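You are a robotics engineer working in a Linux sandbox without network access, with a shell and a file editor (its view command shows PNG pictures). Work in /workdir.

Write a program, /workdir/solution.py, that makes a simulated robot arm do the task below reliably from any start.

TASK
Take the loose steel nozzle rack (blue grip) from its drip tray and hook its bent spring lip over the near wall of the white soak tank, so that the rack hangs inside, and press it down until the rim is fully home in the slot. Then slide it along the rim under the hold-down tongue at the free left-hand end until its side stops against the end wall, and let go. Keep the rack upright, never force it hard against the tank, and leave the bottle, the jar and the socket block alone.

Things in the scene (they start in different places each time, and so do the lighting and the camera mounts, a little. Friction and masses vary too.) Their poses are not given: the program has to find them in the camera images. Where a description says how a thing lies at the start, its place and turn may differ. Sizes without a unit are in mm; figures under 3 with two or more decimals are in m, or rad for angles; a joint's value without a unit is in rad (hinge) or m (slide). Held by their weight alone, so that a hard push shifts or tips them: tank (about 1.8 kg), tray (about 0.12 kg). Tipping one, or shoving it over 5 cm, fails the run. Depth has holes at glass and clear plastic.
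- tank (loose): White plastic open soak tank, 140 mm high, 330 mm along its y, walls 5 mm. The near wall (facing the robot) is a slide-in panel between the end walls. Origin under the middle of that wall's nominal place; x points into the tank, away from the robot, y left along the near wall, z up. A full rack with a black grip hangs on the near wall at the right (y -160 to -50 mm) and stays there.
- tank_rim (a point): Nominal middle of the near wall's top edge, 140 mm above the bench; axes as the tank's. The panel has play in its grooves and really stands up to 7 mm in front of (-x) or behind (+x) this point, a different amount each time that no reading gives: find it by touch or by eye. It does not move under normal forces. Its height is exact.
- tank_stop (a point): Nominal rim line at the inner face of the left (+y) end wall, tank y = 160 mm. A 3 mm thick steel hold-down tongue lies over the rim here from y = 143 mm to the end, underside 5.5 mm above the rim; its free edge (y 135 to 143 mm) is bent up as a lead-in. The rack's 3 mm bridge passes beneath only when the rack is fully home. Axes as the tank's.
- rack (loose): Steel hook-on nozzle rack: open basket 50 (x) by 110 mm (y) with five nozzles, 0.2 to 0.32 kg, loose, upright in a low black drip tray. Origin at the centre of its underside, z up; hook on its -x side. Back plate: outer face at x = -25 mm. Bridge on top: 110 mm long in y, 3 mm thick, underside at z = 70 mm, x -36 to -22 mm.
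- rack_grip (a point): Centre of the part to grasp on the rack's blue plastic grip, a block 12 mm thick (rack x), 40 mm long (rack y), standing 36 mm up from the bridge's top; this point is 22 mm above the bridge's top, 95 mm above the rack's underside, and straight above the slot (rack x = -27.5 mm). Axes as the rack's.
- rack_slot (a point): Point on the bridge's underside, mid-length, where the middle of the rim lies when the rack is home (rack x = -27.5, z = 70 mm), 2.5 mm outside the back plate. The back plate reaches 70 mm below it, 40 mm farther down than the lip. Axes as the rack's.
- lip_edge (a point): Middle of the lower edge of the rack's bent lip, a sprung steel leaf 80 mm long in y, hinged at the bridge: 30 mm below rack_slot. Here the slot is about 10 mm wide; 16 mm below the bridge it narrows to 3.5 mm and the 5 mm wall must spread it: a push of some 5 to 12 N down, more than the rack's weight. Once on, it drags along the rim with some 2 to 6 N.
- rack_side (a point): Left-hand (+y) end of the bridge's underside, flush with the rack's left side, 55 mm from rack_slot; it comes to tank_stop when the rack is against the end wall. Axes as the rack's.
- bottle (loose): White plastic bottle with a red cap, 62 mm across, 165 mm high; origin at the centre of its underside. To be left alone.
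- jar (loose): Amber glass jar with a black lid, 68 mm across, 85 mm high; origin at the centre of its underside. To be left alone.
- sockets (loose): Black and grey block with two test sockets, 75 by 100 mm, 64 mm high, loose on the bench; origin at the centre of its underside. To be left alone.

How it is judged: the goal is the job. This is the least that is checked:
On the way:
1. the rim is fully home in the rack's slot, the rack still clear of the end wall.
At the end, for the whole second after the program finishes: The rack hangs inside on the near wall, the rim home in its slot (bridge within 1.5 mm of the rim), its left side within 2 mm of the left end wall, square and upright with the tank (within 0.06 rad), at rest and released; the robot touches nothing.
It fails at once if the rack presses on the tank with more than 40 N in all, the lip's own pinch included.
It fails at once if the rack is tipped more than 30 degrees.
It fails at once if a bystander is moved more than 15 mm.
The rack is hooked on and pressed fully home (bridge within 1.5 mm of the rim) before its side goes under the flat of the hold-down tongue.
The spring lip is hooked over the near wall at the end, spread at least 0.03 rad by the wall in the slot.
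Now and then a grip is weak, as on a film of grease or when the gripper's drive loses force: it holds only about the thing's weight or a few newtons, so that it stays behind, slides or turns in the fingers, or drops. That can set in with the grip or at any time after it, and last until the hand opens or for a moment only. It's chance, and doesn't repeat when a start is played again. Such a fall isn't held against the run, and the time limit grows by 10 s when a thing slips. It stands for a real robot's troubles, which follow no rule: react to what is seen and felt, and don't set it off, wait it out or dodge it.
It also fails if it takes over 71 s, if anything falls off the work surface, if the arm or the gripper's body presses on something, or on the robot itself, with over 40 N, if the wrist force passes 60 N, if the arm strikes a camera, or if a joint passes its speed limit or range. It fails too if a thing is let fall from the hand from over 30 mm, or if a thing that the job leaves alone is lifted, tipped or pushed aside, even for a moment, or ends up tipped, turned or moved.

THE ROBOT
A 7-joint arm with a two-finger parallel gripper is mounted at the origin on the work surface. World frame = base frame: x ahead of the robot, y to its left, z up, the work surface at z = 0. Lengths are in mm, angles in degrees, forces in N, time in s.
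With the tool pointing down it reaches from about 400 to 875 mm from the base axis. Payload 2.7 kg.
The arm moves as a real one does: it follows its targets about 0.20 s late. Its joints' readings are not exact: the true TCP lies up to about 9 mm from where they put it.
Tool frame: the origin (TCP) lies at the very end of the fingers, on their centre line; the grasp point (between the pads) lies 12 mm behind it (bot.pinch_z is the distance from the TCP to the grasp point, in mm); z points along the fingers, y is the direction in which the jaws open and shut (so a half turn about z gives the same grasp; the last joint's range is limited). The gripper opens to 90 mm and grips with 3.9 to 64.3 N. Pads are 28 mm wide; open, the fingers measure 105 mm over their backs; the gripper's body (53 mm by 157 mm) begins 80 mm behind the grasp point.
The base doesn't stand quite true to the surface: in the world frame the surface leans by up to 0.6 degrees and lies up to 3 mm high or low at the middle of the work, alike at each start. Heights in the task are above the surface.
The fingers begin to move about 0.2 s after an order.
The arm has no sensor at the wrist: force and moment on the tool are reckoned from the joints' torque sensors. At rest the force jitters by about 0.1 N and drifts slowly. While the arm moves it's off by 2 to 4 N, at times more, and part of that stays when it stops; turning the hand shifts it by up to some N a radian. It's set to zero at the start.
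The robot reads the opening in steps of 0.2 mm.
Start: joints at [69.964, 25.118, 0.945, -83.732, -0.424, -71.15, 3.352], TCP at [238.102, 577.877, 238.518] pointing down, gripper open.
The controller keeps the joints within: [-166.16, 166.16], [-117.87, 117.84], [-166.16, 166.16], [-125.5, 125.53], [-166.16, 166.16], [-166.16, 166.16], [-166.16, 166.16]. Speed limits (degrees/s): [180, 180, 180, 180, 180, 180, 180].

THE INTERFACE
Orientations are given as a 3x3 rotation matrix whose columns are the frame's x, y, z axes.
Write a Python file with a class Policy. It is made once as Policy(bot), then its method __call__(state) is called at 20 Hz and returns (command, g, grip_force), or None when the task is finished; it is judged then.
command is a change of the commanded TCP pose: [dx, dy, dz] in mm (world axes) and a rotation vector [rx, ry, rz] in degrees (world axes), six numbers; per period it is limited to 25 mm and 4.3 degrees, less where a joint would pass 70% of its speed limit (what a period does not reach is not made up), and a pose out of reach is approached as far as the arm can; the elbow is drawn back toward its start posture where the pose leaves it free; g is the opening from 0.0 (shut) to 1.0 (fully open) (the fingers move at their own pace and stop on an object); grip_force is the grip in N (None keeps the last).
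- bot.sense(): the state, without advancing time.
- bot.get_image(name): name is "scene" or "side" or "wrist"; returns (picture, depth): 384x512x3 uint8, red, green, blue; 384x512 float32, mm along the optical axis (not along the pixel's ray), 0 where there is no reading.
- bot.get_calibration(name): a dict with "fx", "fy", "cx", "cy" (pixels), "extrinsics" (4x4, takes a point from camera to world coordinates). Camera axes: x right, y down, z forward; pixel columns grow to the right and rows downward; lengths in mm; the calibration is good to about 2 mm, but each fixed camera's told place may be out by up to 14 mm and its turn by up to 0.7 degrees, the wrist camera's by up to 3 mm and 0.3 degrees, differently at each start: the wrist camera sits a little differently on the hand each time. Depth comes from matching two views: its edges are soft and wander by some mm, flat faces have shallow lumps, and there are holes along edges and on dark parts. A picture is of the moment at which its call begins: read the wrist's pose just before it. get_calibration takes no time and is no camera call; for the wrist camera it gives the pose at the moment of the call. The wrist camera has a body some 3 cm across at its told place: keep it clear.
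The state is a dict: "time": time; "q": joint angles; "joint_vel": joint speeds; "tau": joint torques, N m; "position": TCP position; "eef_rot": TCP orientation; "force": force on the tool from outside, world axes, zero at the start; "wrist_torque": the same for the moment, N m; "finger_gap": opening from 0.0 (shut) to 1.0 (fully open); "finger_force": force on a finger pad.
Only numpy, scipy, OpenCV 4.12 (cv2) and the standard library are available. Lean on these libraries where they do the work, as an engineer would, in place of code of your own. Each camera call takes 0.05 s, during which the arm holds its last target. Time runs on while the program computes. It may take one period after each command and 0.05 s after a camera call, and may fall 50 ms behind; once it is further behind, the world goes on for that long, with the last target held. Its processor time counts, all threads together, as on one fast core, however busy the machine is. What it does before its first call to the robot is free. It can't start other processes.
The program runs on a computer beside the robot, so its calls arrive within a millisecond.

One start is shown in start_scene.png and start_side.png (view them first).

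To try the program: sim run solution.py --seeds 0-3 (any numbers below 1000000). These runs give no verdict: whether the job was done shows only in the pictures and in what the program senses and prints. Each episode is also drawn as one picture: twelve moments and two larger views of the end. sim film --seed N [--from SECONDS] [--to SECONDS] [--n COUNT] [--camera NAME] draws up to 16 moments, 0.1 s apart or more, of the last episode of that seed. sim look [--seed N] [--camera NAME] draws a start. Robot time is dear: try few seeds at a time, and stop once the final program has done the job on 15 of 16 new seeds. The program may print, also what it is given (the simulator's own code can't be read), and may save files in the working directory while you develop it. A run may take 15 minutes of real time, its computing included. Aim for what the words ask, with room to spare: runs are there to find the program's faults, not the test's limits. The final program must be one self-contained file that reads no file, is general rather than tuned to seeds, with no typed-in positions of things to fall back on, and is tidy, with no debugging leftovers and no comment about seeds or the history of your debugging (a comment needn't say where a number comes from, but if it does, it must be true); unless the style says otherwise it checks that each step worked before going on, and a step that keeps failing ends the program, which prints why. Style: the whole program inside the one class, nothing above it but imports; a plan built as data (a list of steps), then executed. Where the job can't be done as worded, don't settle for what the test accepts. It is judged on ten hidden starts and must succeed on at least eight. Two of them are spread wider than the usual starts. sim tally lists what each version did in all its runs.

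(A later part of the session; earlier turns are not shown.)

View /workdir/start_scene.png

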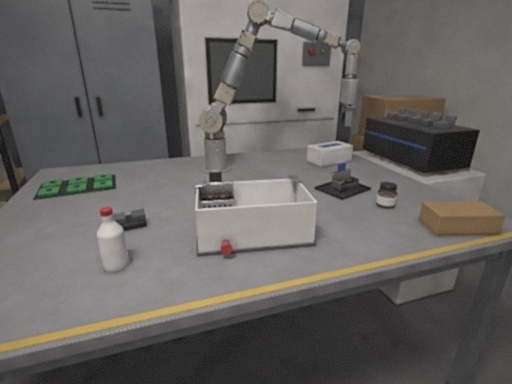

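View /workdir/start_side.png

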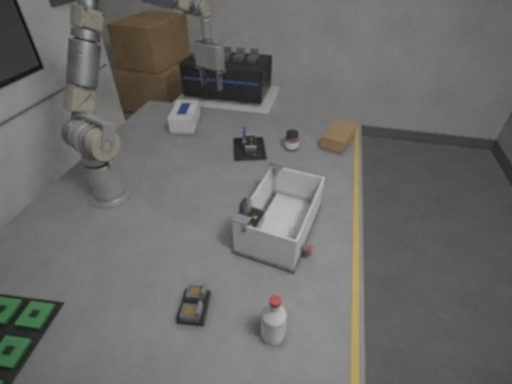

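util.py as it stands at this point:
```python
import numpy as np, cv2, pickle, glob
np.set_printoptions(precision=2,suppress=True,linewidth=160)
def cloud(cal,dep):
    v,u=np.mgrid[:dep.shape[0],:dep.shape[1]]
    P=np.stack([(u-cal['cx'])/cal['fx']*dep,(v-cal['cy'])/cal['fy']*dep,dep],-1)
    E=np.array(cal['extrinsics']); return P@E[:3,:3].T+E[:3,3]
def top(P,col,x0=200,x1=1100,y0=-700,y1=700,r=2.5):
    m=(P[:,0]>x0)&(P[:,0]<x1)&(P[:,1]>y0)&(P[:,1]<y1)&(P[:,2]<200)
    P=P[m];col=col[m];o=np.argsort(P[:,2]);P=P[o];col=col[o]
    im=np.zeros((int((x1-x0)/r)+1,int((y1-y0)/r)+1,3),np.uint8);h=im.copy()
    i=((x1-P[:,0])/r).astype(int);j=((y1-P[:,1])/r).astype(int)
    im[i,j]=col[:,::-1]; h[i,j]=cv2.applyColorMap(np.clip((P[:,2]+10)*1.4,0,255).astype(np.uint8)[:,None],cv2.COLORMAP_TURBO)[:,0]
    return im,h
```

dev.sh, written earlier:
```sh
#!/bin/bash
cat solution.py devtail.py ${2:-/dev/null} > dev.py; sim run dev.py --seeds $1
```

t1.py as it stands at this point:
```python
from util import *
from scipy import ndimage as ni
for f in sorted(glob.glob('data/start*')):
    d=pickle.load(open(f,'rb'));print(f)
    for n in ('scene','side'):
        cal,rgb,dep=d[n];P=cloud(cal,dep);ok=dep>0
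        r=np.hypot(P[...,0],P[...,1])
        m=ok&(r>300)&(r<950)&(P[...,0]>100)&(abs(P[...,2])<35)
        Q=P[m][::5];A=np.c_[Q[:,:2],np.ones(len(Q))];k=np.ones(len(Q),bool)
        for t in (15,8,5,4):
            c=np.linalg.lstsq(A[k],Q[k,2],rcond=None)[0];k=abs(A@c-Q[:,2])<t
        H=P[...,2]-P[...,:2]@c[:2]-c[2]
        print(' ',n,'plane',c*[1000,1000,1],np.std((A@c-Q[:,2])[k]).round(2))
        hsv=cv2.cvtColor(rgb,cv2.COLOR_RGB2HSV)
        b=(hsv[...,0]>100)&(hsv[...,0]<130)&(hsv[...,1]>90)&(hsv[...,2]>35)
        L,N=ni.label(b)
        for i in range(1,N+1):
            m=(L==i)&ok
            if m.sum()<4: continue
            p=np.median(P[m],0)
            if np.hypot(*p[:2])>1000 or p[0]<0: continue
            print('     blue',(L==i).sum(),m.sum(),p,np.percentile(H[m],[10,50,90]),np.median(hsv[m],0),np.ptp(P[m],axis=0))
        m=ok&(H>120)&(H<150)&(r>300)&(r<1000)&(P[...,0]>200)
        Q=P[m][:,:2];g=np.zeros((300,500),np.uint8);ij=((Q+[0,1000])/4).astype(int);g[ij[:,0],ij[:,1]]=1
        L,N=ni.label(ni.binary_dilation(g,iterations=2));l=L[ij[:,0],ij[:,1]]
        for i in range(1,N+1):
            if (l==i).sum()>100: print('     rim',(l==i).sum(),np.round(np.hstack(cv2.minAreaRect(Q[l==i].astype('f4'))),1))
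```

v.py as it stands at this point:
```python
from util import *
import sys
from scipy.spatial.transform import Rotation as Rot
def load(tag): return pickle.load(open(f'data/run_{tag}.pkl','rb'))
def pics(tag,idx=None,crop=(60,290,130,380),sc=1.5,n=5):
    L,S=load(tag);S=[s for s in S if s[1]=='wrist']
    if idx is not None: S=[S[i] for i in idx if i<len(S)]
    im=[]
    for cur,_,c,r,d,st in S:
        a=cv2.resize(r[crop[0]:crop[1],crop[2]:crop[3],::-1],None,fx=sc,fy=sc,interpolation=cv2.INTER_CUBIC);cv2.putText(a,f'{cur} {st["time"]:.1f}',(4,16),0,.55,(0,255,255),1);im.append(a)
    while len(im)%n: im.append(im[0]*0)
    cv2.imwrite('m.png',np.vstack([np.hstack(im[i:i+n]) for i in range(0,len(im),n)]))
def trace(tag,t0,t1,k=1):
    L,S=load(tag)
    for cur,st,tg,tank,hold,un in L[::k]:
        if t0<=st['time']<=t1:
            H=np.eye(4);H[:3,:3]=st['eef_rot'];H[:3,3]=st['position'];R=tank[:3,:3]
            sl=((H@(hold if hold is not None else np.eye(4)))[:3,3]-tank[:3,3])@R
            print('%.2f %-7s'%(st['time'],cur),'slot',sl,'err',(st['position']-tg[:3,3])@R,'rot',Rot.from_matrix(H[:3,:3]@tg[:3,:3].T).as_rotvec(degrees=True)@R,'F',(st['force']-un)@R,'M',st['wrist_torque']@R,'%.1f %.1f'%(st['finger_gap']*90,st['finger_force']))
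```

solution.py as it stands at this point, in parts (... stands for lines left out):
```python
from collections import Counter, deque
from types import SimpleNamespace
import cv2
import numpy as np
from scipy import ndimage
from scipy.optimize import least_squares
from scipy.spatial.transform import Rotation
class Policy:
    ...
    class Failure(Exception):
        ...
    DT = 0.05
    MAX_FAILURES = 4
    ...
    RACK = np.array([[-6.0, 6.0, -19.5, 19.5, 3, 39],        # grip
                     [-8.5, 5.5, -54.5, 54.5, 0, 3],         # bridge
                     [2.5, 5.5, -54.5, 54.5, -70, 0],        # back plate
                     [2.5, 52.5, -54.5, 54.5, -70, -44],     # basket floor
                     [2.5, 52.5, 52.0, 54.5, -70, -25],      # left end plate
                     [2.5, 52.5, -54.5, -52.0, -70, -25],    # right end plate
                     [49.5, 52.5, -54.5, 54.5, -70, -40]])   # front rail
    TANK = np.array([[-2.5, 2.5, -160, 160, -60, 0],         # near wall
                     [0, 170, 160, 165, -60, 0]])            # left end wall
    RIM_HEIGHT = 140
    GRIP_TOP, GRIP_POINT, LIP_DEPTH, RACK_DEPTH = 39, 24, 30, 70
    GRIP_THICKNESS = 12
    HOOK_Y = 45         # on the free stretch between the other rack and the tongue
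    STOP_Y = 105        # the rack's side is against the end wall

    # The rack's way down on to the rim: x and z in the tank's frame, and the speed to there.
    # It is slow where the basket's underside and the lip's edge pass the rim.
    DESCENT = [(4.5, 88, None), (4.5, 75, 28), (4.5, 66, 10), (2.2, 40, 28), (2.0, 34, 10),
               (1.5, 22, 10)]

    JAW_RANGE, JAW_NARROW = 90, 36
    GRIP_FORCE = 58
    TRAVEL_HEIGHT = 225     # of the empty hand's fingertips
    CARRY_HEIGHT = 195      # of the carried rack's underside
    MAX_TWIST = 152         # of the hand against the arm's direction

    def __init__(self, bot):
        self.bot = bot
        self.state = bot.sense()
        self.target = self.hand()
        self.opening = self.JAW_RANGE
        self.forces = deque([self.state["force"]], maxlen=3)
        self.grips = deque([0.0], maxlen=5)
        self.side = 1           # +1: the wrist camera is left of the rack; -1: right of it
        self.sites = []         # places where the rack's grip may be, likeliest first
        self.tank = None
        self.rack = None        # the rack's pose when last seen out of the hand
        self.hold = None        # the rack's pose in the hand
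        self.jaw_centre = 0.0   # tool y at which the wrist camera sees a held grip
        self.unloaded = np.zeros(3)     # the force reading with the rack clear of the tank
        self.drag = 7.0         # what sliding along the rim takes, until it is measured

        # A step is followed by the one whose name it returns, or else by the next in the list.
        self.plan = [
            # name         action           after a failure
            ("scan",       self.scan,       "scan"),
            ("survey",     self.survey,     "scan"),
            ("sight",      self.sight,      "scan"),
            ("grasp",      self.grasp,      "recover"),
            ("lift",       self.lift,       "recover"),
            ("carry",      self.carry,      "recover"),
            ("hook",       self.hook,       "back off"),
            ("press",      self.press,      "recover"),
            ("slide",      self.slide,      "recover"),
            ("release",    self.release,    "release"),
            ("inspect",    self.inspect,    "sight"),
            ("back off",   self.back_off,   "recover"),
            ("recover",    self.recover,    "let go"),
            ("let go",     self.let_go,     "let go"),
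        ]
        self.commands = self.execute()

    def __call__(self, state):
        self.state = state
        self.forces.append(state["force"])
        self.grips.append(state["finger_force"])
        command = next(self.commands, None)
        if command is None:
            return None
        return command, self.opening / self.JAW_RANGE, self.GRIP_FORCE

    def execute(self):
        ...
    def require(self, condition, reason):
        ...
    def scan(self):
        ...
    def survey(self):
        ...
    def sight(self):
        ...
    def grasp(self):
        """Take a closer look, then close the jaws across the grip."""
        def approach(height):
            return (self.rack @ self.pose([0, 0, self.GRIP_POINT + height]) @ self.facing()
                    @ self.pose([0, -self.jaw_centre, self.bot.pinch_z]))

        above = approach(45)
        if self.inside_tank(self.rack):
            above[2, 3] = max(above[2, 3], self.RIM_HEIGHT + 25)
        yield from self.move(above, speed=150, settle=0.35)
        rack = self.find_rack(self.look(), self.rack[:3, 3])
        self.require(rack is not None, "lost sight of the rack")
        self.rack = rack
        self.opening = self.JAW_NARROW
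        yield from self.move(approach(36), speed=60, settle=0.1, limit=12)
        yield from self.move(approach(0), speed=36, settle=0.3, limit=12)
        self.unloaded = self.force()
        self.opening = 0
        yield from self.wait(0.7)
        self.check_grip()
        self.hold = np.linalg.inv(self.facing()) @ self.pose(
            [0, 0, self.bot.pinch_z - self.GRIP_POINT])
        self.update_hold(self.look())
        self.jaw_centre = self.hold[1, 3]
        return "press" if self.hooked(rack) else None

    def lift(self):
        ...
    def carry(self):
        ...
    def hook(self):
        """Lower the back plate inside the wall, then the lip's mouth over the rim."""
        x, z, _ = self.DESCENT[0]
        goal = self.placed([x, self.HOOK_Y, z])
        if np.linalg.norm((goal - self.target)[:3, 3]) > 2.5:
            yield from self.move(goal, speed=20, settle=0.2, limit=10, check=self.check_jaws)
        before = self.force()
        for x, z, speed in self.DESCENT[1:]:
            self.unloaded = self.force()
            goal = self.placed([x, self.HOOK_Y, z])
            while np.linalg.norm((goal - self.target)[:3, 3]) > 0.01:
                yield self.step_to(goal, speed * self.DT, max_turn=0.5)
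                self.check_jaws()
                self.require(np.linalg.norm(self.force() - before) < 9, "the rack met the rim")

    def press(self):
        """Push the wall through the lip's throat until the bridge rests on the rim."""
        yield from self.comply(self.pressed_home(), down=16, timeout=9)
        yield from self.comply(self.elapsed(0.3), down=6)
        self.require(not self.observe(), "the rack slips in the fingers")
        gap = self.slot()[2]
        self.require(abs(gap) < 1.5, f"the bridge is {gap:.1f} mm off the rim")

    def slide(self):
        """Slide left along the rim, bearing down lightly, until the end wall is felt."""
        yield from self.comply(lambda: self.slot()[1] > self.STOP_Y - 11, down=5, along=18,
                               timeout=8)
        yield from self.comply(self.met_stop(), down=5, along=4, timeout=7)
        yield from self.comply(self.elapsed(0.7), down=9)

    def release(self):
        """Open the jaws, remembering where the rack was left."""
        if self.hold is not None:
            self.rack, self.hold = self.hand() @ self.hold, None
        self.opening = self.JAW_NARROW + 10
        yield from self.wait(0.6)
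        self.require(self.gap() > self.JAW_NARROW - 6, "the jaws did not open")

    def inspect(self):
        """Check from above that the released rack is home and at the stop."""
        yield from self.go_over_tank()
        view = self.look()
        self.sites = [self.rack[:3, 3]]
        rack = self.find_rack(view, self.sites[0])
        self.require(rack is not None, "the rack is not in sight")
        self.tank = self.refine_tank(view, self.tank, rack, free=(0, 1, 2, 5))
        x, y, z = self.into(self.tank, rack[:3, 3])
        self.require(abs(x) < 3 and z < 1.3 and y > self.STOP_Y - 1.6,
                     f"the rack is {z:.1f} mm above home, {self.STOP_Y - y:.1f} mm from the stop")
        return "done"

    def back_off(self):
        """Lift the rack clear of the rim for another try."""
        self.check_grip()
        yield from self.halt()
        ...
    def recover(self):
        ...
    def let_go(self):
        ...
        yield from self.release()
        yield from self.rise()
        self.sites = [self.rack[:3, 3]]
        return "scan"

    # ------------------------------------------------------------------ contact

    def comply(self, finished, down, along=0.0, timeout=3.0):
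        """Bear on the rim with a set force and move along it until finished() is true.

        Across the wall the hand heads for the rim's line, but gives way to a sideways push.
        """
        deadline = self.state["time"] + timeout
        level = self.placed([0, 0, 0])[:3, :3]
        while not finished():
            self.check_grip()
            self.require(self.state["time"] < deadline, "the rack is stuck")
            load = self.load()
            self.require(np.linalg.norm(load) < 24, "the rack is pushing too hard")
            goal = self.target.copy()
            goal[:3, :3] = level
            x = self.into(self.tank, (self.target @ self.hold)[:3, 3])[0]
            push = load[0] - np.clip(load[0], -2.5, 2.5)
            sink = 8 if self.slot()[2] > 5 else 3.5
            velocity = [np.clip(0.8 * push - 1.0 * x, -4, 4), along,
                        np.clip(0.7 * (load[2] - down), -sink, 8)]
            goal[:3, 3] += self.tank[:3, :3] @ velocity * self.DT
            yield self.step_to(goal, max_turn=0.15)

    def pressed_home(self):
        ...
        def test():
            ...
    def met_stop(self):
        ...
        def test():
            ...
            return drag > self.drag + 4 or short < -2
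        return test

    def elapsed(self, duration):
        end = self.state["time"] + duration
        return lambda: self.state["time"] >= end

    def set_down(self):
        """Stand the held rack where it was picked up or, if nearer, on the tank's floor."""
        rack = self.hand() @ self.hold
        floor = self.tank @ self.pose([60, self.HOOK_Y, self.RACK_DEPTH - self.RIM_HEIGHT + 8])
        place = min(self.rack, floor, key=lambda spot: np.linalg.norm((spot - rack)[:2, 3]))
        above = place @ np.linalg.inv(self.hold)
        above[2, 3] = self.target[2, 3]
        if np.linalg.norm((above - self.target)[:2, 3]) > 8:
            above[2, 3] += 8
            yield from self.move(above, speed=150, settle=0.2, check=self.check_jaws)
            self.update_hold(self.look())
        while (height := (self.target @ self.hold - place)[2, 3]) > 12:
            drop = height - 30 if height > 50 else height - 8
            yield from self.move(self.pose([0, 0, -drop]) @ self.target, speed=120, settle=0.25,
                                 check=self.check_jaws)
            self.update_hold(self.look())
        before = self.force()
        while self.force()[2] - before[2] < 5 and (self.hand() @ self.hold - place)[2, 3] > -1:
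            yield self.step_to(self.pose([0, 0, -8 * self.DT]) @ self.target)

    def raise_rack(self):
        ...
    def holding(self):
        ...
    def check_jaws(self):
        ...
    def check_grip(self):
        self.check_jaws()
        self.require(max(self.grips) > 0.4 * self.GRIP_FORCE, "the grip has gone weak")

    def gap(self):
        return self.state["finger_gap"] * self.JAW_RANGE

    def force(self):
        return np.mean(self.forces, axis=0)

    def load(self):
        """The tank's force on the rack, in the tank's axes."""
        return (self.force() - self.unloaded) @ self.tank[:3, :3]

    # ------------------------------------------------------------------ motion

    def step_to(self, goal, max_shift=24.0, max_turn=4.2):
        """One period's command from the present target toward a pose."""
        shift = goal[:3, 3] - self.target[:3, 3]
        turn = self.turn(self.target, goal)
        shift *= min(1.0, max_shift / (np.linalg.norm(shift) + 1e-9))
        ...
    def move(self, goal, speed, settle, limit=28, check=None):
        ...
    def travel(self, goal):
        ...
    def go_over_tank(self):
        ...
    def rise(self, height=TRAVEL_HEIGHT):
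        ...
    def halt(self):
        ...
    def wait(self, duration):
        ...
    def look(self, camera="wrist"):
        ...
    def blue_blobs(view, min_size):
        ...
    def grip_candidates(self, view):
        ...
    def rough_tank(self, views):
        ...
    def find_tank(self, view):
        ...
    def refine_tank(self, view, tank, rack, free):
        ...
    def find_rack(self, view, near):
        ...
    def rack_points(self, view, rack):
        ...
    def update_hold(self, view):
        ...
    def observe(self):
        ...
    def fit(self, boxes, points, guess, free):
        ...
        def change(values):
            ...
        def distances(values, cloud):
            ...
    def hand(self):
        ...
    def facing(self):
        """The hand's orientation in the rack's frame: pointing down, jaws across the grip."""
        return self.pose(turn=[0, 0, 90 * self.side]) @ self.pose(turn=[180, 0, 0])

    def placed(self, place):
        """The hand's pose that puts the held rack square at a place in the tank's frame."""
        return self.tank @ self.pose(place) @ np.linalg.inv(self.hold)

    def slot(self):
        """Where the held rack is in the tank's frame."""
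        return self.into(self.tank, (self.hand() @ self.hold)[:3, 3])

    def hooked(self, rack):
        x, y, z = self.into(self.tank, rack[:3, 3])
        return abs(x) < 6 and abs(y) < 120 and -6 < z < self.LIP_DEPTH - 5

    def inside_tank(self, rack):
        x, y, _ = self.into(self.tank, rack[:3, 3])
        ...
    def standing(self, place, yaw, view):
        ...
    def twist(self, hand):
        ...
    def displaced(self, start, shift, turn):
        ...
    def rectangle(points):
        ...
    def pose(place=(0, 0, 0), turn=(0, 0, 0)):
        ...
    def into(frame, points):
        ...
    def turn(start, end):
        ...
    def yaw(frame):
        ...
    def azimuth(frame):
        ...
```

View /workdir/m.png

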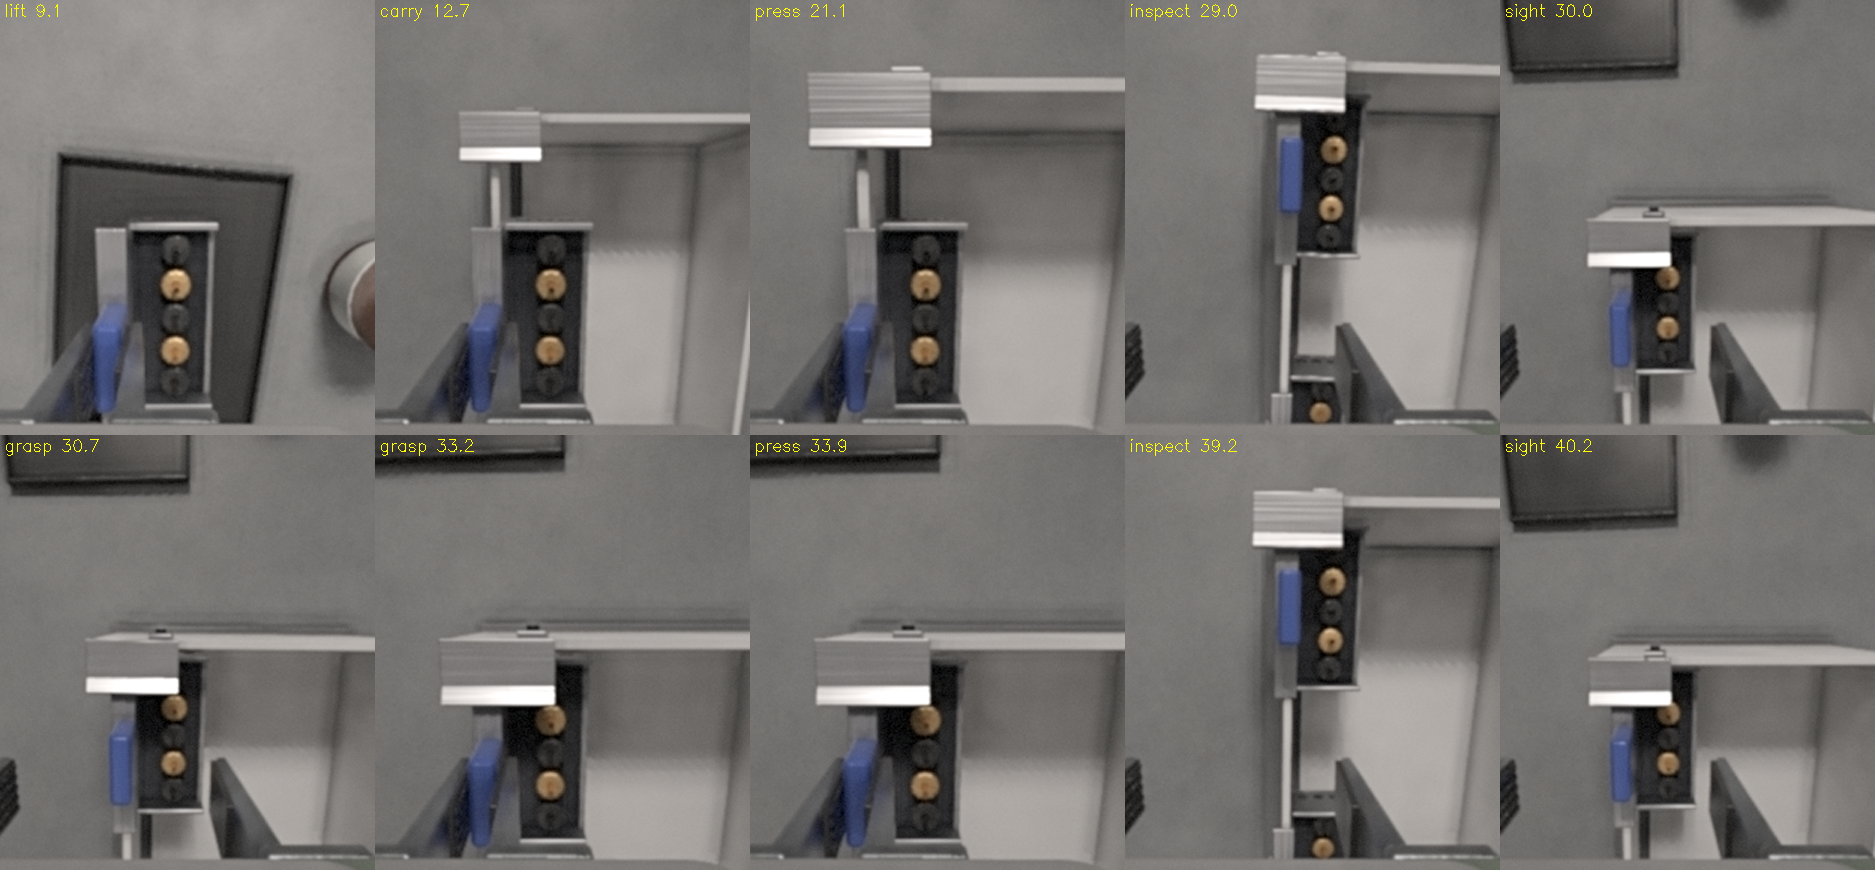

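```bash
cd /workdir; python3 -c "
from v import *
trace('495_26',33,37.7,3);print();trace('495_26',54.8,58.3,3)
pics('495_26',[7,8,10,12,14,18,22,23],crop=(30,200,190,330),sc=3.3,n=4)"
```

View /workdir/m.png

```text
33.12 grasp   slot [-0.92 98.65 13.75] err [0.19 0.41 0.94] rot [ 0.1  -0.02  0.05] F [ 0.52 -0.13  0.15] M [ 0.06 -0.16  0.14] 11.9 58.0
33.32 press   slot [ 0.5  97.99  0.32] err [0.23 0.4  1.46] rot [-0.22  0.01  0.04] F [-0.56 -0.45  0.59] M [-0.02  0.1   0.14] 11.9 58.0
33.47 press   slot [ 0.5  98.04  0.27] err [0.27 0.43 1.93] rot [-0.15  0.01  0.1 ] F [-1.25 -3.02  9.49] M [-0.68  0.26  0.02] 11.9 58.0
33.62 press   slot [ 0.52 98.08  0.24] err [0.32 0.46 2.01] rot [-0.1   0.01  0.11] F [-2.68 -3.42 14.29] M [-0.86  0.52  0.  ] 11.9 58.0
33.77 press   slot [ 0.52 98.09  0.24] err [0.39 0.47 1.05] rot [-0.08  0.    0.12] F [-3.1  -3.54 16.18] M [-0.92  0.66 -0.01] 11.9 58.0
33.92 slide   slot [ 0.45 98.07  0.85] err [ 0.46  0.27 -0.06] rot [-0.14  0.01  0.12] F [-3.03 -3.54 16.06] M [-0.88  0.62 -0.03] 11.9 58.0
34.12 slide   slot [ 0.45 98.08  0.86] err [ 0.5  -0.33 -1.23] rot [-0.13  0.01  0.11] F [-2.67 -3.66 16.03] M [-0.93  0.57  0.01] 11.9 58.0
34.27 slide   slot [ 0.45 98.09  0.86] err [ 0.51 -0.92 -2.38] rot [-0.13  0.01  0.11] F [-2.52 -3.92 15.99] M [-0.97  0.54 -0.01] 11.9 58.0
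34.42 slide   slot [ 0.44 98.1   0.86] err [ 0.5  -1.51 -3.54] rot [-0.13  0.01  0.11] F [-2.63 -3.91 15.96] M [-0.98  0.53  0.01] 11.9 58.0
34.57 slide   slot [ 0.42 98.08  0.87] err [ 0.47 -2.13 -4.57] rot [-0.13  0.02  0.11] F [ 0.35 -2.69 13.4 ] M [-0.7  -0.1   0.01] 11.9 58.0
34.72 slide   slot [ 0.41 98.06  0.91] err [ 0.45 -2.74 -5.27] rot [-0.14  0.03  0.08] F [ 2.56 -2.37  6.77] M [-0.62 -0.59  0.08] 11.9 58.0
34.87 slide   slot [ 0.27 98.06  0.97] err [ 0.24 -3.33 -5.19] rot [-0.16  0.07  0.02] F [ 4.64 -1.63 -2.2 ] M [-0.34 -1.07  0.18] 11.9 58.0
35.02 slide   slot [-1.17 98.24  1.28] err [-1.28 -3.75 -4.35] rot [-0.18  0.33 -0.1 ] F [ 2.42 -1.73 -7.34] M [-0.04 -0.9   0.33] 11.9 58.0
35.17 slide   slot [-1.2  99.06  3.05] err [-1.28 -3.53 -2.06] rot [-0.17  0.34 -0.15] F [ 0.16 -2.76 -6.83] M [-0.37 -0.4   0.26] 11.9 58.0
35.32 slide   slot [-1.37 99.73  3.58] err [-1.43 -3.46 -1.  ] rot [-0.15  0.31 -0.19] F [  1.91  -1.56 -13.07] M [-0.41 -0.49  0.18] 11.9 58.0
35.47 slide   slot [ -0.76 100.61   4.18] err [-0.82 -3.19  0.12] rot [-0.11  0.23 -0.24] F [  0.85  -2.51 -13.04] M [-0.51 -0.26 -0.09] 11.9 58.0
35.62 slide   slot [ -0.76 101.83   4.41] err [-0.81 -2.58  0.87] rot [-0.06  0.21 -0.21] F [  0.85  -2.93 -13.29] M [-0.76 -0.04 -0.3 ] 11.9 58.0
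35.77 slide   slot [ -1.06 103.32   4.52] err [-1.1  -1.71  1.5 ] rot [-0.02  0.2  -0.11] F [  1.29  -2.36 -12.9 ] M [-0.8   0.07 -0.34] 11.9 58.0
35.92 slide   slot [ -0.98 104.24   4.6 ] err [-1.02 -1.39  2.11] rot [ 0.02  0.16 -0.07] F [  1.35  -2.49 -12.86] M [-0.85  0.18 -0.38] 11.9 58.0
36.07 slide   slot [ -0.52 105.27   4.6 ] err [-0.58 -0.98  2.63] rot [ 0.09  0.04 -0.03] F [  0.71  -2.39 -12.49] M [-0.92  0.3  -0.4 ] 11.9 58.0
36.22 slide   slot [ -0.2  106.14   4.58] err [-0.27 -0.73  3.14] rot [ 0.15 -0.06 -0.03] F [  0.31  -2.34 -12.6 ] M [-0.93  0.34 -0.4 ] 11.9 58.0
36.37 slide   slot [ -0.01 106.86   4.58] err [-0.09 -0.61  3.66] rot [ 0.19 -0.12 -0.02] F [ -0.39  -2.41 -12.46] M [-1.01  0.33 -0.43] 11.9 58.0
36.52 slide   slot [  0.73 107.98   4.61] err [0.64 0.49 4.22] rot [ 0.25 -0.22 -0.02] F [ -0.69  -2.41 -11.28] M [-0.91  0.3  -0.47] 11.9 58.0
36.67 slide   slot [  0.63 108.46   3.27] err [0.56 0.98 3.4 ] rot [ 0.2  -0.14  0.03] F [-1.91 -4.47 -3.16] M [-0.81  0.63 -0.45] 11.9 58.0
36.82 slide   slot [  0.67 108.61   2.93] err [0.61 1.13 3.58] rot [ 0.21 -0.13  0.02] F [-2.93 -3.21 -0.68] M [-0.43  0.89 -0.4 ] 11.9 58.0
36.97 slide   slot [  0.7  109.1    1.96] err [0.73 1.61 3.14] rot [ 0.25 -0.08 -0.01] F [-4.14 -1.87 -0.24] M [-0.11  1.17 -0.32] 11.9 58.0
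37.12 release slot [ -0.64 110.05  14.56] err [0.88 2.02 2.73] rot [ 0.23 -0.07  0.03] F [-4.38 -1.79  1.57] M [-0.32  1.27 -0.28] 11.9 58.0
37.27 release slot [ -0.62 110.12  14.48] err [0.9  2.09 2.64] rot [ 0.23 -0.07  0.03] F [-4.83 -2.54  3.39] M [-0.59  1.41 -0.29] 11.9 58.0
37.42 release slot [  1.33 111.23  14.38] err [2.86 3.19 2.55] rot [ 0.4  -0.4   0.05] F [-0.    0.21  0.33] M [ 0.01 -0.02 -0.01] 19.2 0.0
37.57 release slot [  1.4  111.26  14.21] err [2.92 3.22 2.37] rot [ 0.4  -0.4   0.05] F [-0.1   0.1   0.65] M [ 0.01 -0.01 -0.01] 36.7 0.0

54.92 slide   slot [ -0.15 101.62   0.82] err [0.55 0.57 1.02] rot [-0.04 -0.02  0.03] F [-4.84 -1.52 17.64] M [-0.61  1.05  0.3 ] 11.9 58.0
55.12 slide   slot [ -0.16 101.64   0.83] err [ 0.68 -0.01 -0.17] rot [-0.03 -0.02  0.04] F [-4.09 -2.72 17.75] M [-0.86  0.86  0.28] 11.9 58.0
55.27 slide   slot [ -0.15 101.63   0.83] err [ 0.75 -0.62 -1.37] rot [-0.03 -0.02  0.05] F [-3.98 -2.68 17.83] M [-0.89  0.84  0.26] 11.9 58.0
55.42 slide   slot [ -0.17 101.65   0.82] err [ 0.76 -1.2  -2.58] rot [-0.03 -0.02  0.04] F [-3.31 -3.71 17.95] M [-1.11  0.68  0.27] 11.9 58.0
55.58 slide   slot [ -0.21 101.64   0.83] err [ 0.64 -1.81 -3.77] rot [-0.03 -0.01  0.05] F [-1.04 -2.7  16.09] M [-0.87  0.16  0.27] 11.9 58.0
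55.73 slide   slot [ -0.25 101.62   0.85] err [ 0.48 -2.43 -4.81] rot [-0.04  0.01  0.05] F [ 0.97 -1.62 12.17] M [-0.61 -0.32  0.3 ] 11.9 58.0
55.88 slide   slot [ -0.31 101.6    0.93] err [ 0.32 -3.05 -5.14] rot [-0.05  0.03  0.02] F [ 3.45 -1.43  3.72] M [-0.5  -0.86  0.41] 11.9 58.0
56.02 slide   slot [ -1.44 101.65   1.14] err [-0.99 -3.58 -4.5 ] rot [-0.12  0.23 -0.08] F [ 2.78 -1.68 -7.38] M [-0.04 -0.86  0.47] 11.9 58.0
56.17 slide   slot [ -2.24 102.57   2.18] err [-1.81 -3.25 -2.94] rot [-0.16  0.38 -0.13] F [ 0.57 -3.7  -6.48] M [-0.56 -0.68  0.34] 11.9 58.0
56.33 slide   slot [ -1.93 103.78   3.16] err [-1.56 -2.64 -1.44] rot [-0.13  0.35 -0.16] F [-1.27 -3.22 -6.53] M [-0.55 -0.03  0.18] 11.9 58.0
56.48 slide   slot [ -1.77 104.53   3.44] err [-1.44 -2.5  -0.63] rot [-0.11  0.31 -0.18] F [ -0.57  -3.07 -12.18] M [-0.63 -0.27 -0.02] 11.9 58.0
56.62 slide   slot [ -1.61 105.01   3.65] err [-1.33 -2.62  0.11] rot [-0.09  0.28 -0.2 ] F [ -0.2   -2.67 -13.87] M [-0.72 -0.26 -0.07] 11.9 58.0
56.77 slide   slot [ -1.32 105.64   4.01] err [-1.08 -2.6   0.99] rot [-0.06  0.24 -0.22] F [ -0.7   -3.56 -14.34] M [-0.7  -0.06 -0.28] 11.9 58.0
56.92 slide   slot [ -0.94 106.39   4.24] err [-0.74 -2.46  1.74] rot [-0.01  0.16 -0.22] F [ -0.81  -3.71 -14.26] M [-0.71  0.14 -0.38] 11.9 58.0
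57.08 slide   slot [ -0.36 107.39   4.42] err [-0.21 -1.68  2.44] rot [ 0.07  0.05 -0.21] F [ -0.59  -4.53 -13.93] M [-0.94  0.19 -0.44] 11.9 58.0
57.23 slide   slot [ -0.37 109.19   4.38] err [-0.26  0.09  2.93] rot [ 0.17 -0.03 -0.08] F [ -0.98  -3.82 -14.04] M [-0.84  0.33 -0.44] 11.9 58.0
57.38 slide   slot [ -0.09 109.73   4.38] err [-0.01  0.62  3.45] rot [ 0.22 -0.09 -0.05] F [ -1.29  -3.89 -13.52] M [-0.87  0.4  -0.44] 11.9 58.0
57.52 slide   slot [  0.3  110.03   4.38] err [0.35 0.91 3.98] rot [ 0.26 -0.16 -0.04] F [ -1.65  -3.49 -13.32] M [-0.88  0.44 -0.48] 11.9 58.0
57.67 slide   slot [  0.51 110.46   3.64] err [0.55 1.34 3.76] rot [ 0.27 -0.17 -0.03] F [ -2.82  -1.73 -12.15] M [-0.42  0.65 -0.44] 11.9 58.0
57.83 release slot [ -0.81 111.15  16.46] err [0.58 1.41 3.18] rot [ 0.24 -0.13 -0.01] F [-4.09 -3.18 -2.82] M [-0.49  0.92 -0.36] 11.9 58.0
57.98 release slot [ -0.05 111.61  16.15] err [1.34 1.87 2.87] rot [ 0.29 -0.23  0.  ] F [-2.62 -2.56 -0.9 ] M [ 0.02  0.06 -0.11] 14.4 0.0
58.12 release slot [  0.56 112.    15.63] err [1.95 2.26 2.35] rot [ 0.34 -0.31  0.  ] F [-2.99 -1.34 -1.27] M [ 0.03 -0.01 -0.07] 30.7 0.0
58.27 release slot [  0.5  111.96  15.24] err [1.89 2.22 1.96] rot [ 0.32 -0.28  0.  ] F [-2.78 -1.96 -1.3 ] M [ 0.04 -0.03 -0.1 ] 44.6 0.0
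```

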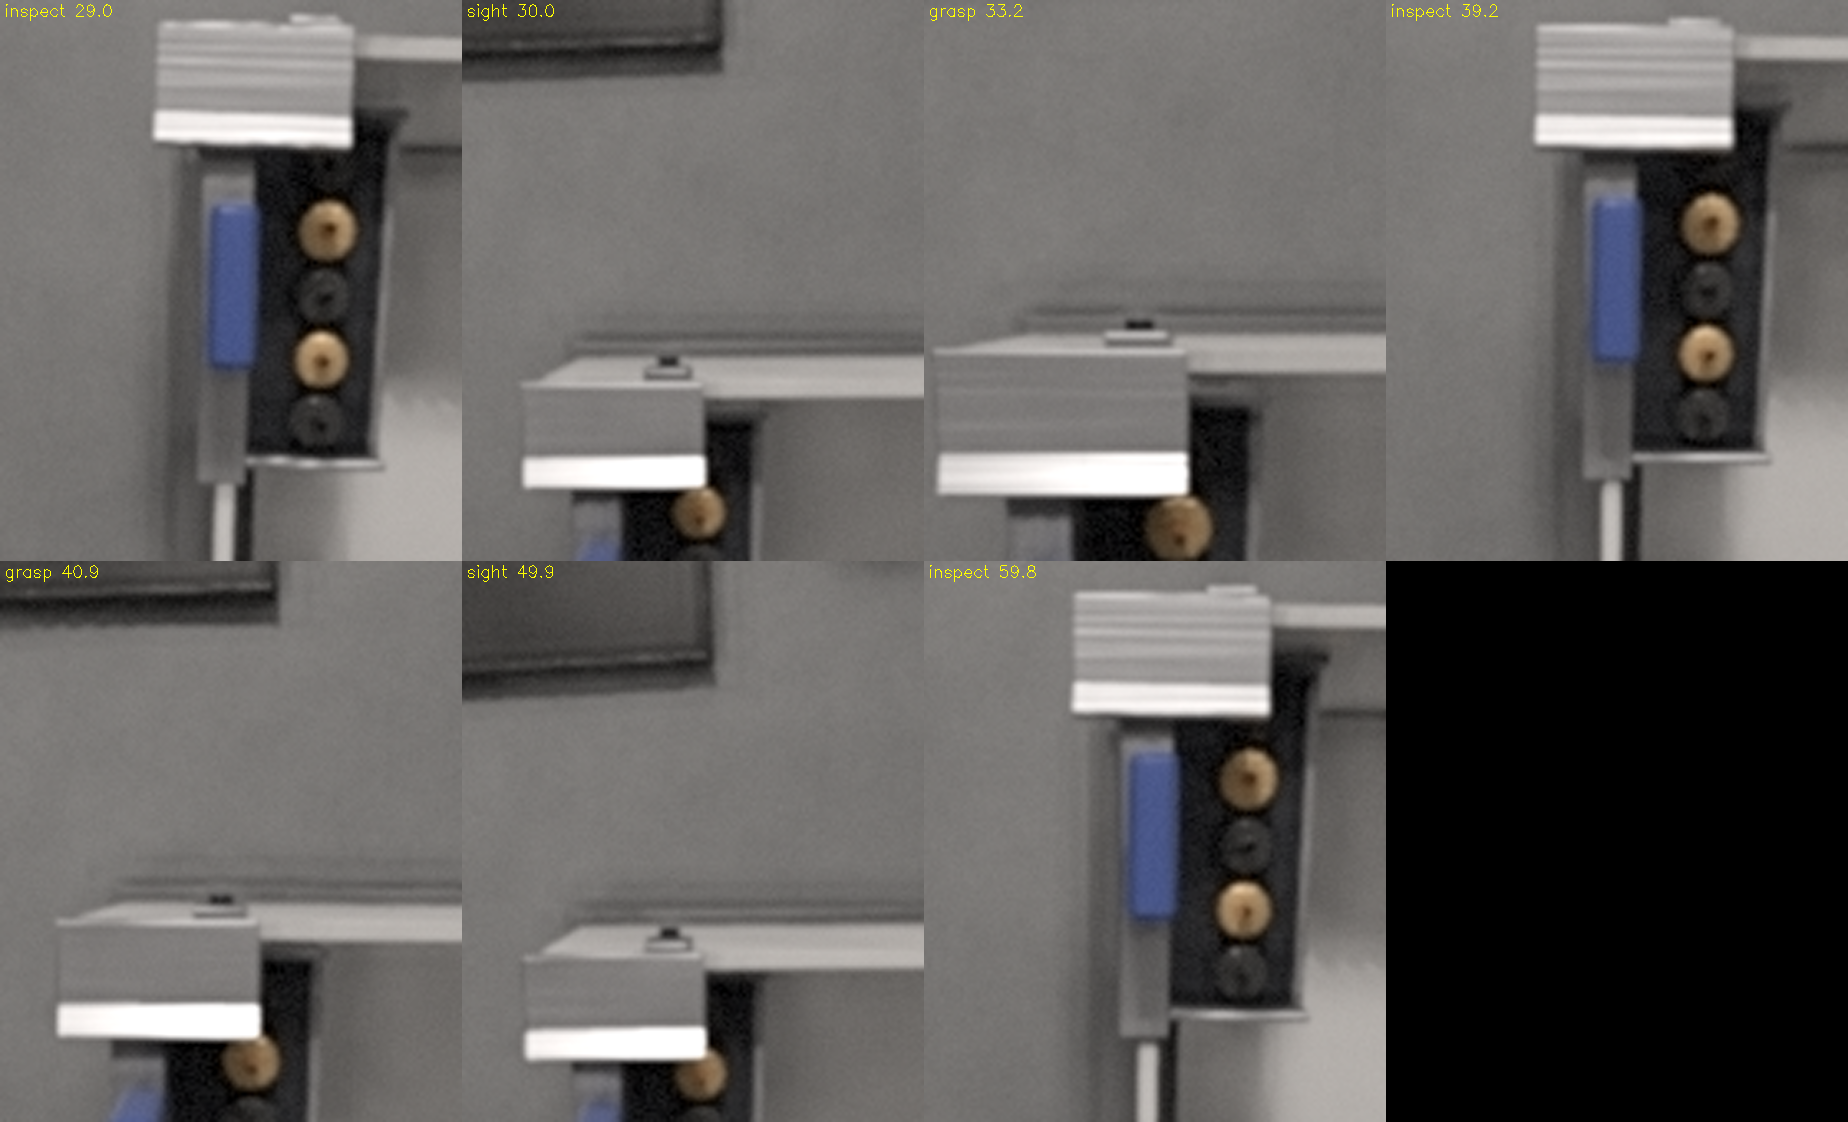

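```bash
cd /workdir; python3 -c "
from util import *
for f in sorted(glob.glob('data/start*')): print(pickle.load(open(f,'rb'))['state']['position'])"
cat > ed.py <<'E'
s=open('solution.py').read()
def cut(a,b,new):
    global s
    i=s.index(a); j=s.index(b,i); s=s[:i]+new+s[j:]
def rep(a,b):
    global s
    assert a in s,a
    s=s.replace(a,b)
def save(): open('solution.py','w').write(s)
E
python3 - <<'E'
exec(open('ed.py').read())
rep('''        self.target = self.hand()
''','''        self.target = self.pose([0, 0, self.START_SAG]) @ self.hand()
''')
rep('''    MAX_TWIST = 152 ''','''    START_SAG = 0.9         # the arm starts this far below its target
    WRIST_LEVER = 0.26      # m, from the hook to the point that moments are given about
    MAX_TWIST = 152 ''')
rep('''        self.forces = deque([self.state["force"]], maxlen=3)
''','''        self.wrenches = deque([np.zeros((2, 3))], maxlen=2)
''')
rep('''        self.forces.append(state["force"])
''','''        self.wrenches.append([state["force"], state["wrist_torque"]])
''')
rep('''np.zeros(3)     # the force reading with the rack clear of the tank
        self.drag = 7.0         # what sliding along the rim takes, until it is measured
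''','''np.zeros((2, 3))    # force and moment with the rack clear of the tank
        self.drag = 6.0         # what the lip's friction takes, until it is measured
''')
rep('self.unloaded = self.force()','self.unloaded = self.wrench()')
rep('HOOK_Y = 45 ','HOOK_Y = 52 ')
cut('    def press(self)','    def release','''    def press(self):
        """Push the wall through the lip's throat until the bridge rests on the rim."""
        yield from self.seat(timeout=9)
        self.require(not self.observe(), "the rack slips in the fingers")
        gap = self.slot()[2]
        self.require(abs(gap) < 1.5, f"the bridge is {gap:.1f} mm off the rim")

    def slide(self):
        """Slide left until the end wall is felt, and seat the rack there.

        The bridge only skims the rim: bearing down adds enough friction to drag the tank.
        """
        skim = self.slot()[2] + 0.5

        def level():
            wanted = skim + 0.2 * np.clip(self.load()[2] - 2, 0, 16)
            return np.clip((wanted - self.slot(self.target)[2]) / self.DT, -15, 15)

        for ticks in self.period(1.5):
            if ticks > 6 and self.load()[2] < 3:
                break
            yield self.comply(0, level())
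        drags = []
        for ticks in self.period(12, "the rack does not reach the end wall"):
            short, drag = self.STOP_Y - self.slot()[1], -self.load()[1]
            if short < -3 or (short < 2 and drag > self.drag + 3):
                break
            if short > 3 and ticks > 16:
                drags.append(drag)
                self.drag = np.median(drags[-20:])
            ahead = self.STOP_Y - self.slot(self.target)[1]
            yield self.comply(min(np.clip(1.5 * ahead, 4, 16), 2 * ticks), level())
        yield from self.seat(timeout=4)

''')
cut('    def comply','    def set_down','''    def comply(self, along, up):
        """One period's move along the rim and upward, in mm/s.

        The hand gives way to the wall's push and twist, so that the slot does not bind.
        """
        self.check_grip()
        across, _, _, twist = load = self.load()
        self.require(np.linalg.norm(load[:3]) < 24, "the rack is pushing too hard")
        sideways = np.clip(0.6 * (across - np.clip(across, -0.5, 0.5)), -3, 3)
        if (self.slot(self.target)[0] - self.slot()[0]) * np.sign(sideways) > 1.2:
            sideways = 0    # a joint is sticking: more would only overshoot
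        turn = 1.0 * (twist - np.clip(twist, -0.15, 0.15))
        axes = self.tank[:3, :3] * self.DT
        return self.step_to(self.displaced(self.target, axes @ [sideways, along, up],
                                           axes @ [0, 0, turn]))

    def seat(self, timeout):
        """Press down until, at the rim's height, the force rises well above the lip's friction."""
        frictions = []
        for _ in self.period(timeout, "the rack does not go home"):
            gap, push = self.slot()[2], self.load()[2]
            self.require(gap > -4, "the hand went down without meeting the rim")
            if 3 < gap < 12:
                frictions.append(push)
            if gap < 2 and push > (np.median(frictions) + 5 if len(frictions) > 5 else 8):
                return
            yield self.comply(0, np.clip(0.7 * (push - 17), -9 if gap > 5 else -3.5, 3))

    def period(self, duration, failure=None):
        """Count control periods for a time; fail with a given reason if it runs out."""
        yield from range(round(duration / self.DT))
        self.require(failure is None, failure)

''')
cut('    def force(self)','    # ------------------------------------------------------------------ motion','''    def wrench(self):
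        return np.mean(self.wrenches, axis=0)

    def force(self):
        return self.wrench()[0]

    def load(self):
        """The tank's force on the rack along the tank's x, y and z, and its moment about z.

        The level forces are taken from the moments, which drift far less as the arm moves.
        """
        force, moment = (self.wrench() - self.unloaded) @ self.tank[:3, :3]
        return np.array([-moment[1] / self.WRIST_LEVER, moment[0] / self.WRIST_LEVER,
                         force[2], moment[2]])

''')
cut('    def slot(self)','    def hooked','''    def slot(self, hand=None):
        """Where the held rack is in the tank's frame, or would be with the hand at a pose."""
        hand = self.hand() if hand is None else hand
        return self.into(self.tank, (hand @ self.hold)[:3, 3])

''')
save()
E
sed -i "s/(st\['force'\]-un)@R,'M',st\['wrist_torque'\]@R/(st['force']-un[0])@R,'M',(st['wrist_torque']-un[1])@R/" v.py
./dev.sh 2-3
```

```text
[237.88 577.51 237.63]
[237.88 577.52 237.62]
[237.87 577.53 237.62]
[237.88 577.52 237.62]
[237.88 577.52 237.63]
[237.87 577.51 237.62]
[237.89 577.52 237.63]
[237.88 577.5  237.61]
seed 2: ran (54.96 s, 0.16 s of it while the program computed)
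  peaks (forces smoothed over 0.04 s; joint_speed as a share of its limit): {'wrist_N': 13.96, 'joint_speed': 0.31}
  printed:
      [0.1] scan tank [495.72  26.48 140.     0.     0.   -11.75] side 1 sites [[530.0, 410.0, 97.0], [71.0, 624.0, 95.0]]
      tag 495_26
      [2.8] survey tank [499.56  11.88 139.91   0.33   0.45 -11.26] side 1 sites [[530.0, 410.0, 97.0], [71.0, 624.0, 95.0]]
      [4.8] sight rack [525.82 409.99  74.9    0.24   0.52  -5.83]
      [8.2] grasp hold [  1.21  -0.59 -12.33  -0.26   0.     0.  ] slot [-49.77 394.97 -67.6 ] load [-0.24 -0.05 -0.59 -0.02] gap 11.9 ff 58
      [10.1] lift hold [  1.27  -0.56 -12.46  -0.24   0.     0.  ] slot [-51.22 396.52 105.72] load [-1.22  0.09 -3.85 -0.08] gap 11.9 ff 58
      [12.7] carry hold [  1.27  -0.49 -12.37  -0.39   0.     0.  ] slot [ 3.9  52.47 88.58] load [-0.8   0.28 -3.25 -0.15] gap 11.9 ff 58
      [16.9] hook hold [  1.27  -0.49 -12.37  -0.39   0.     0.  ] slot [ 1.01 52.27 23.36] load [-3.08  0.06  1.93 -0.15] gap 11.9 ff 58
      [19.9] press hold [  1.4   -0.57 -12.31  -0.41   0.    -0.  ] slot [-0.29 52.37  0.95] load [ 2.02  0.95  8.7  -0.23] gap 11.9 ff 58
      [29.1] slide hold [  1.4   -0.57 -12.31  -0.41   0.    -0.  ] slot [  0.35 108.16   0.54] load [ 1.05 -5.75  9.69 -0.38] gap 11.9 ff 58
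      [29.6] release
      [31.1] inspect rel [  0.63 101.29   0.71   0.02   0.01   0.52] tank [499.29  19.6  140.07   0.33   0.46 -12.84]
    31.1 s: inspect failed: the rack is 0.7 mm above home, 3.7 mm from the stop
      [32.0] sight rack [521.11 118.66 141.01   0.33   0.49 -12.45]
      [35.1] grasp hold [  1.35  -0.61 -12.42  -0.29   0.     0.  ] slot [ -0.34 101.29   0.45] load [-2.44 -1.09  4.21  0.08] gap 11.9 ff 58
      [35.6] press hold [  1.3   -0.64 -12.49  -0.26   0.    -0.  ] slot [ -0.39 101.26   0.86] load [-3.09 -0.25  8.57  0.07] gap 11.9 ff 58
      [40.6] slide hold [  1.3   -0.64 -12.49  -0.26   0.    -0.  ] slot [ -0.94 108.57   0.82] load [-0.45 -5.29  8.29 -0.19] gap 11.9 ff 58
      [41.2] release
      [42.6] inspect rel [ -1.13 103.14   0.7    0.01   0.01   0.42] tank [500.85  25.01 140.1    0.32   0.46 -13.53]
    42.6 s: inspect failed: the rack is 0.7 mm above home, 1.9 mm from the stop
      [43.7] sight rack [522.11 126.26 140.93   0.31   0.5  -14.14]
      [46.8] grasp hold [  1.36  -0.08 -12.48  -0.21   0.    -0.  ] slot [ -2.25 102.94   0.37] load [ 0.68 -1.33 -1.23  0.39] gap 11.9 ff 58
      [47.4] press hold [  1.55  -0.05 -12.36  -0.09  -0.    -0.  ] slot [ -2.09 102.99   0.97] load [-1.03 -3.28  8.79  0.4 ] gap 11.9 ff 58
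      [51.5] slide hold [  1.55  -0.05 -12.36  -0.09  -0.    -0.  ] slot [ -2.71 108.04   0.95] load [ 0.19 -5.67  8.3  -0.09] gap 11.9 ff 58
      [52.1] release
      [53.5] inspect rel [ -0.97 103.54   0.68   0.01   0.02   0.48] tank [500.53  30.08 140.11   0.32   0.46 -13.91]
    The rack hangs home against the left end wall.
seed 3: ran (33.53 s, 0.13 s of it while the program computed)
  peaks (forces smoothed over 0.04 s; joint_speed as a share of its limit): {'wrist_N': 17.75, 'joint_speed': 0.24}
  printed:
      [0.1] scan tank [576.48 -80.47 140.     0.     0.     1.44] side -1 sites [[401.0, -445.0, 91.0], [72.0, 617.0, 80.0]]
      tag 576_-80
      [3.5] survey tank [575.95 -83.27 139.48   0.43   0.44   2.37] side -1 sites [[401.0, -445.0, 91.0], [72.0, 617.0, 80.0]]
      [6.1] sight rack [ 395.62 -441.85   73.52    0.52    0.28   -6.14]
      [9.7] grasp hold [ -0.35  -0.81 -11.04   0.11  -0.     0.  ] slot [-195.45 -352.2   -64.97] load [-1.29  2.38  8.92  0.04] gap 11.9 ff 58
      [11.5] lift hold [ -0.47  -0.84 -10.83   0.01   0.     0.  ] slot [-196.17 -351.48  109.39] load [-0.26  0.17 -3.25 -0.03] gap 11.9 ff 58
      [14.5] carry hold [ -0.52  -0.75 -10.84   0.1    0.     0.  ] slot [ 4.96 52.26 88.53] load [-0.16 -0.26 -2.14  0.  ] gap 11.9 ff 58
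      [18.8] hook hold [ -0.52  -0.75 -10.84   0.1    0.     0.  ] slot [ 0.97 52.19 23.39] load [-2.04 -0.09  1.73  0.15] gap 11.9 ff 58
      [21.8] press hold [ -0.41  -0.81 -10.81   0.13   0.    -0.  ] slot [ 0.29 52.28  0.67] load [3.03 0.23 8.92 0.14] gap 11.9 ff 58
      [30.1] slide hold [ -0.41  -0.81 -10.81   0.13   0.    -0.  ] slot [ -0.23 108.2    0.46] load [ 1.87 -5.94 12.84 -0.2 ] gap 11.9 ff 58
      [30.8] release
      [32.1] inspect rel [ -2.95 106.89   0.78   0.04   0.05   1.33] tank [575.44 -80.8  139.54   0.42   0.45   0.88]
    The rack hangs home against the left end wall.
seed 2 drawn, picture: /workdir/pics/film_16_2.png
seed 3 drawn, picture: /workdir/pics/film_16_3.png
2 run
```

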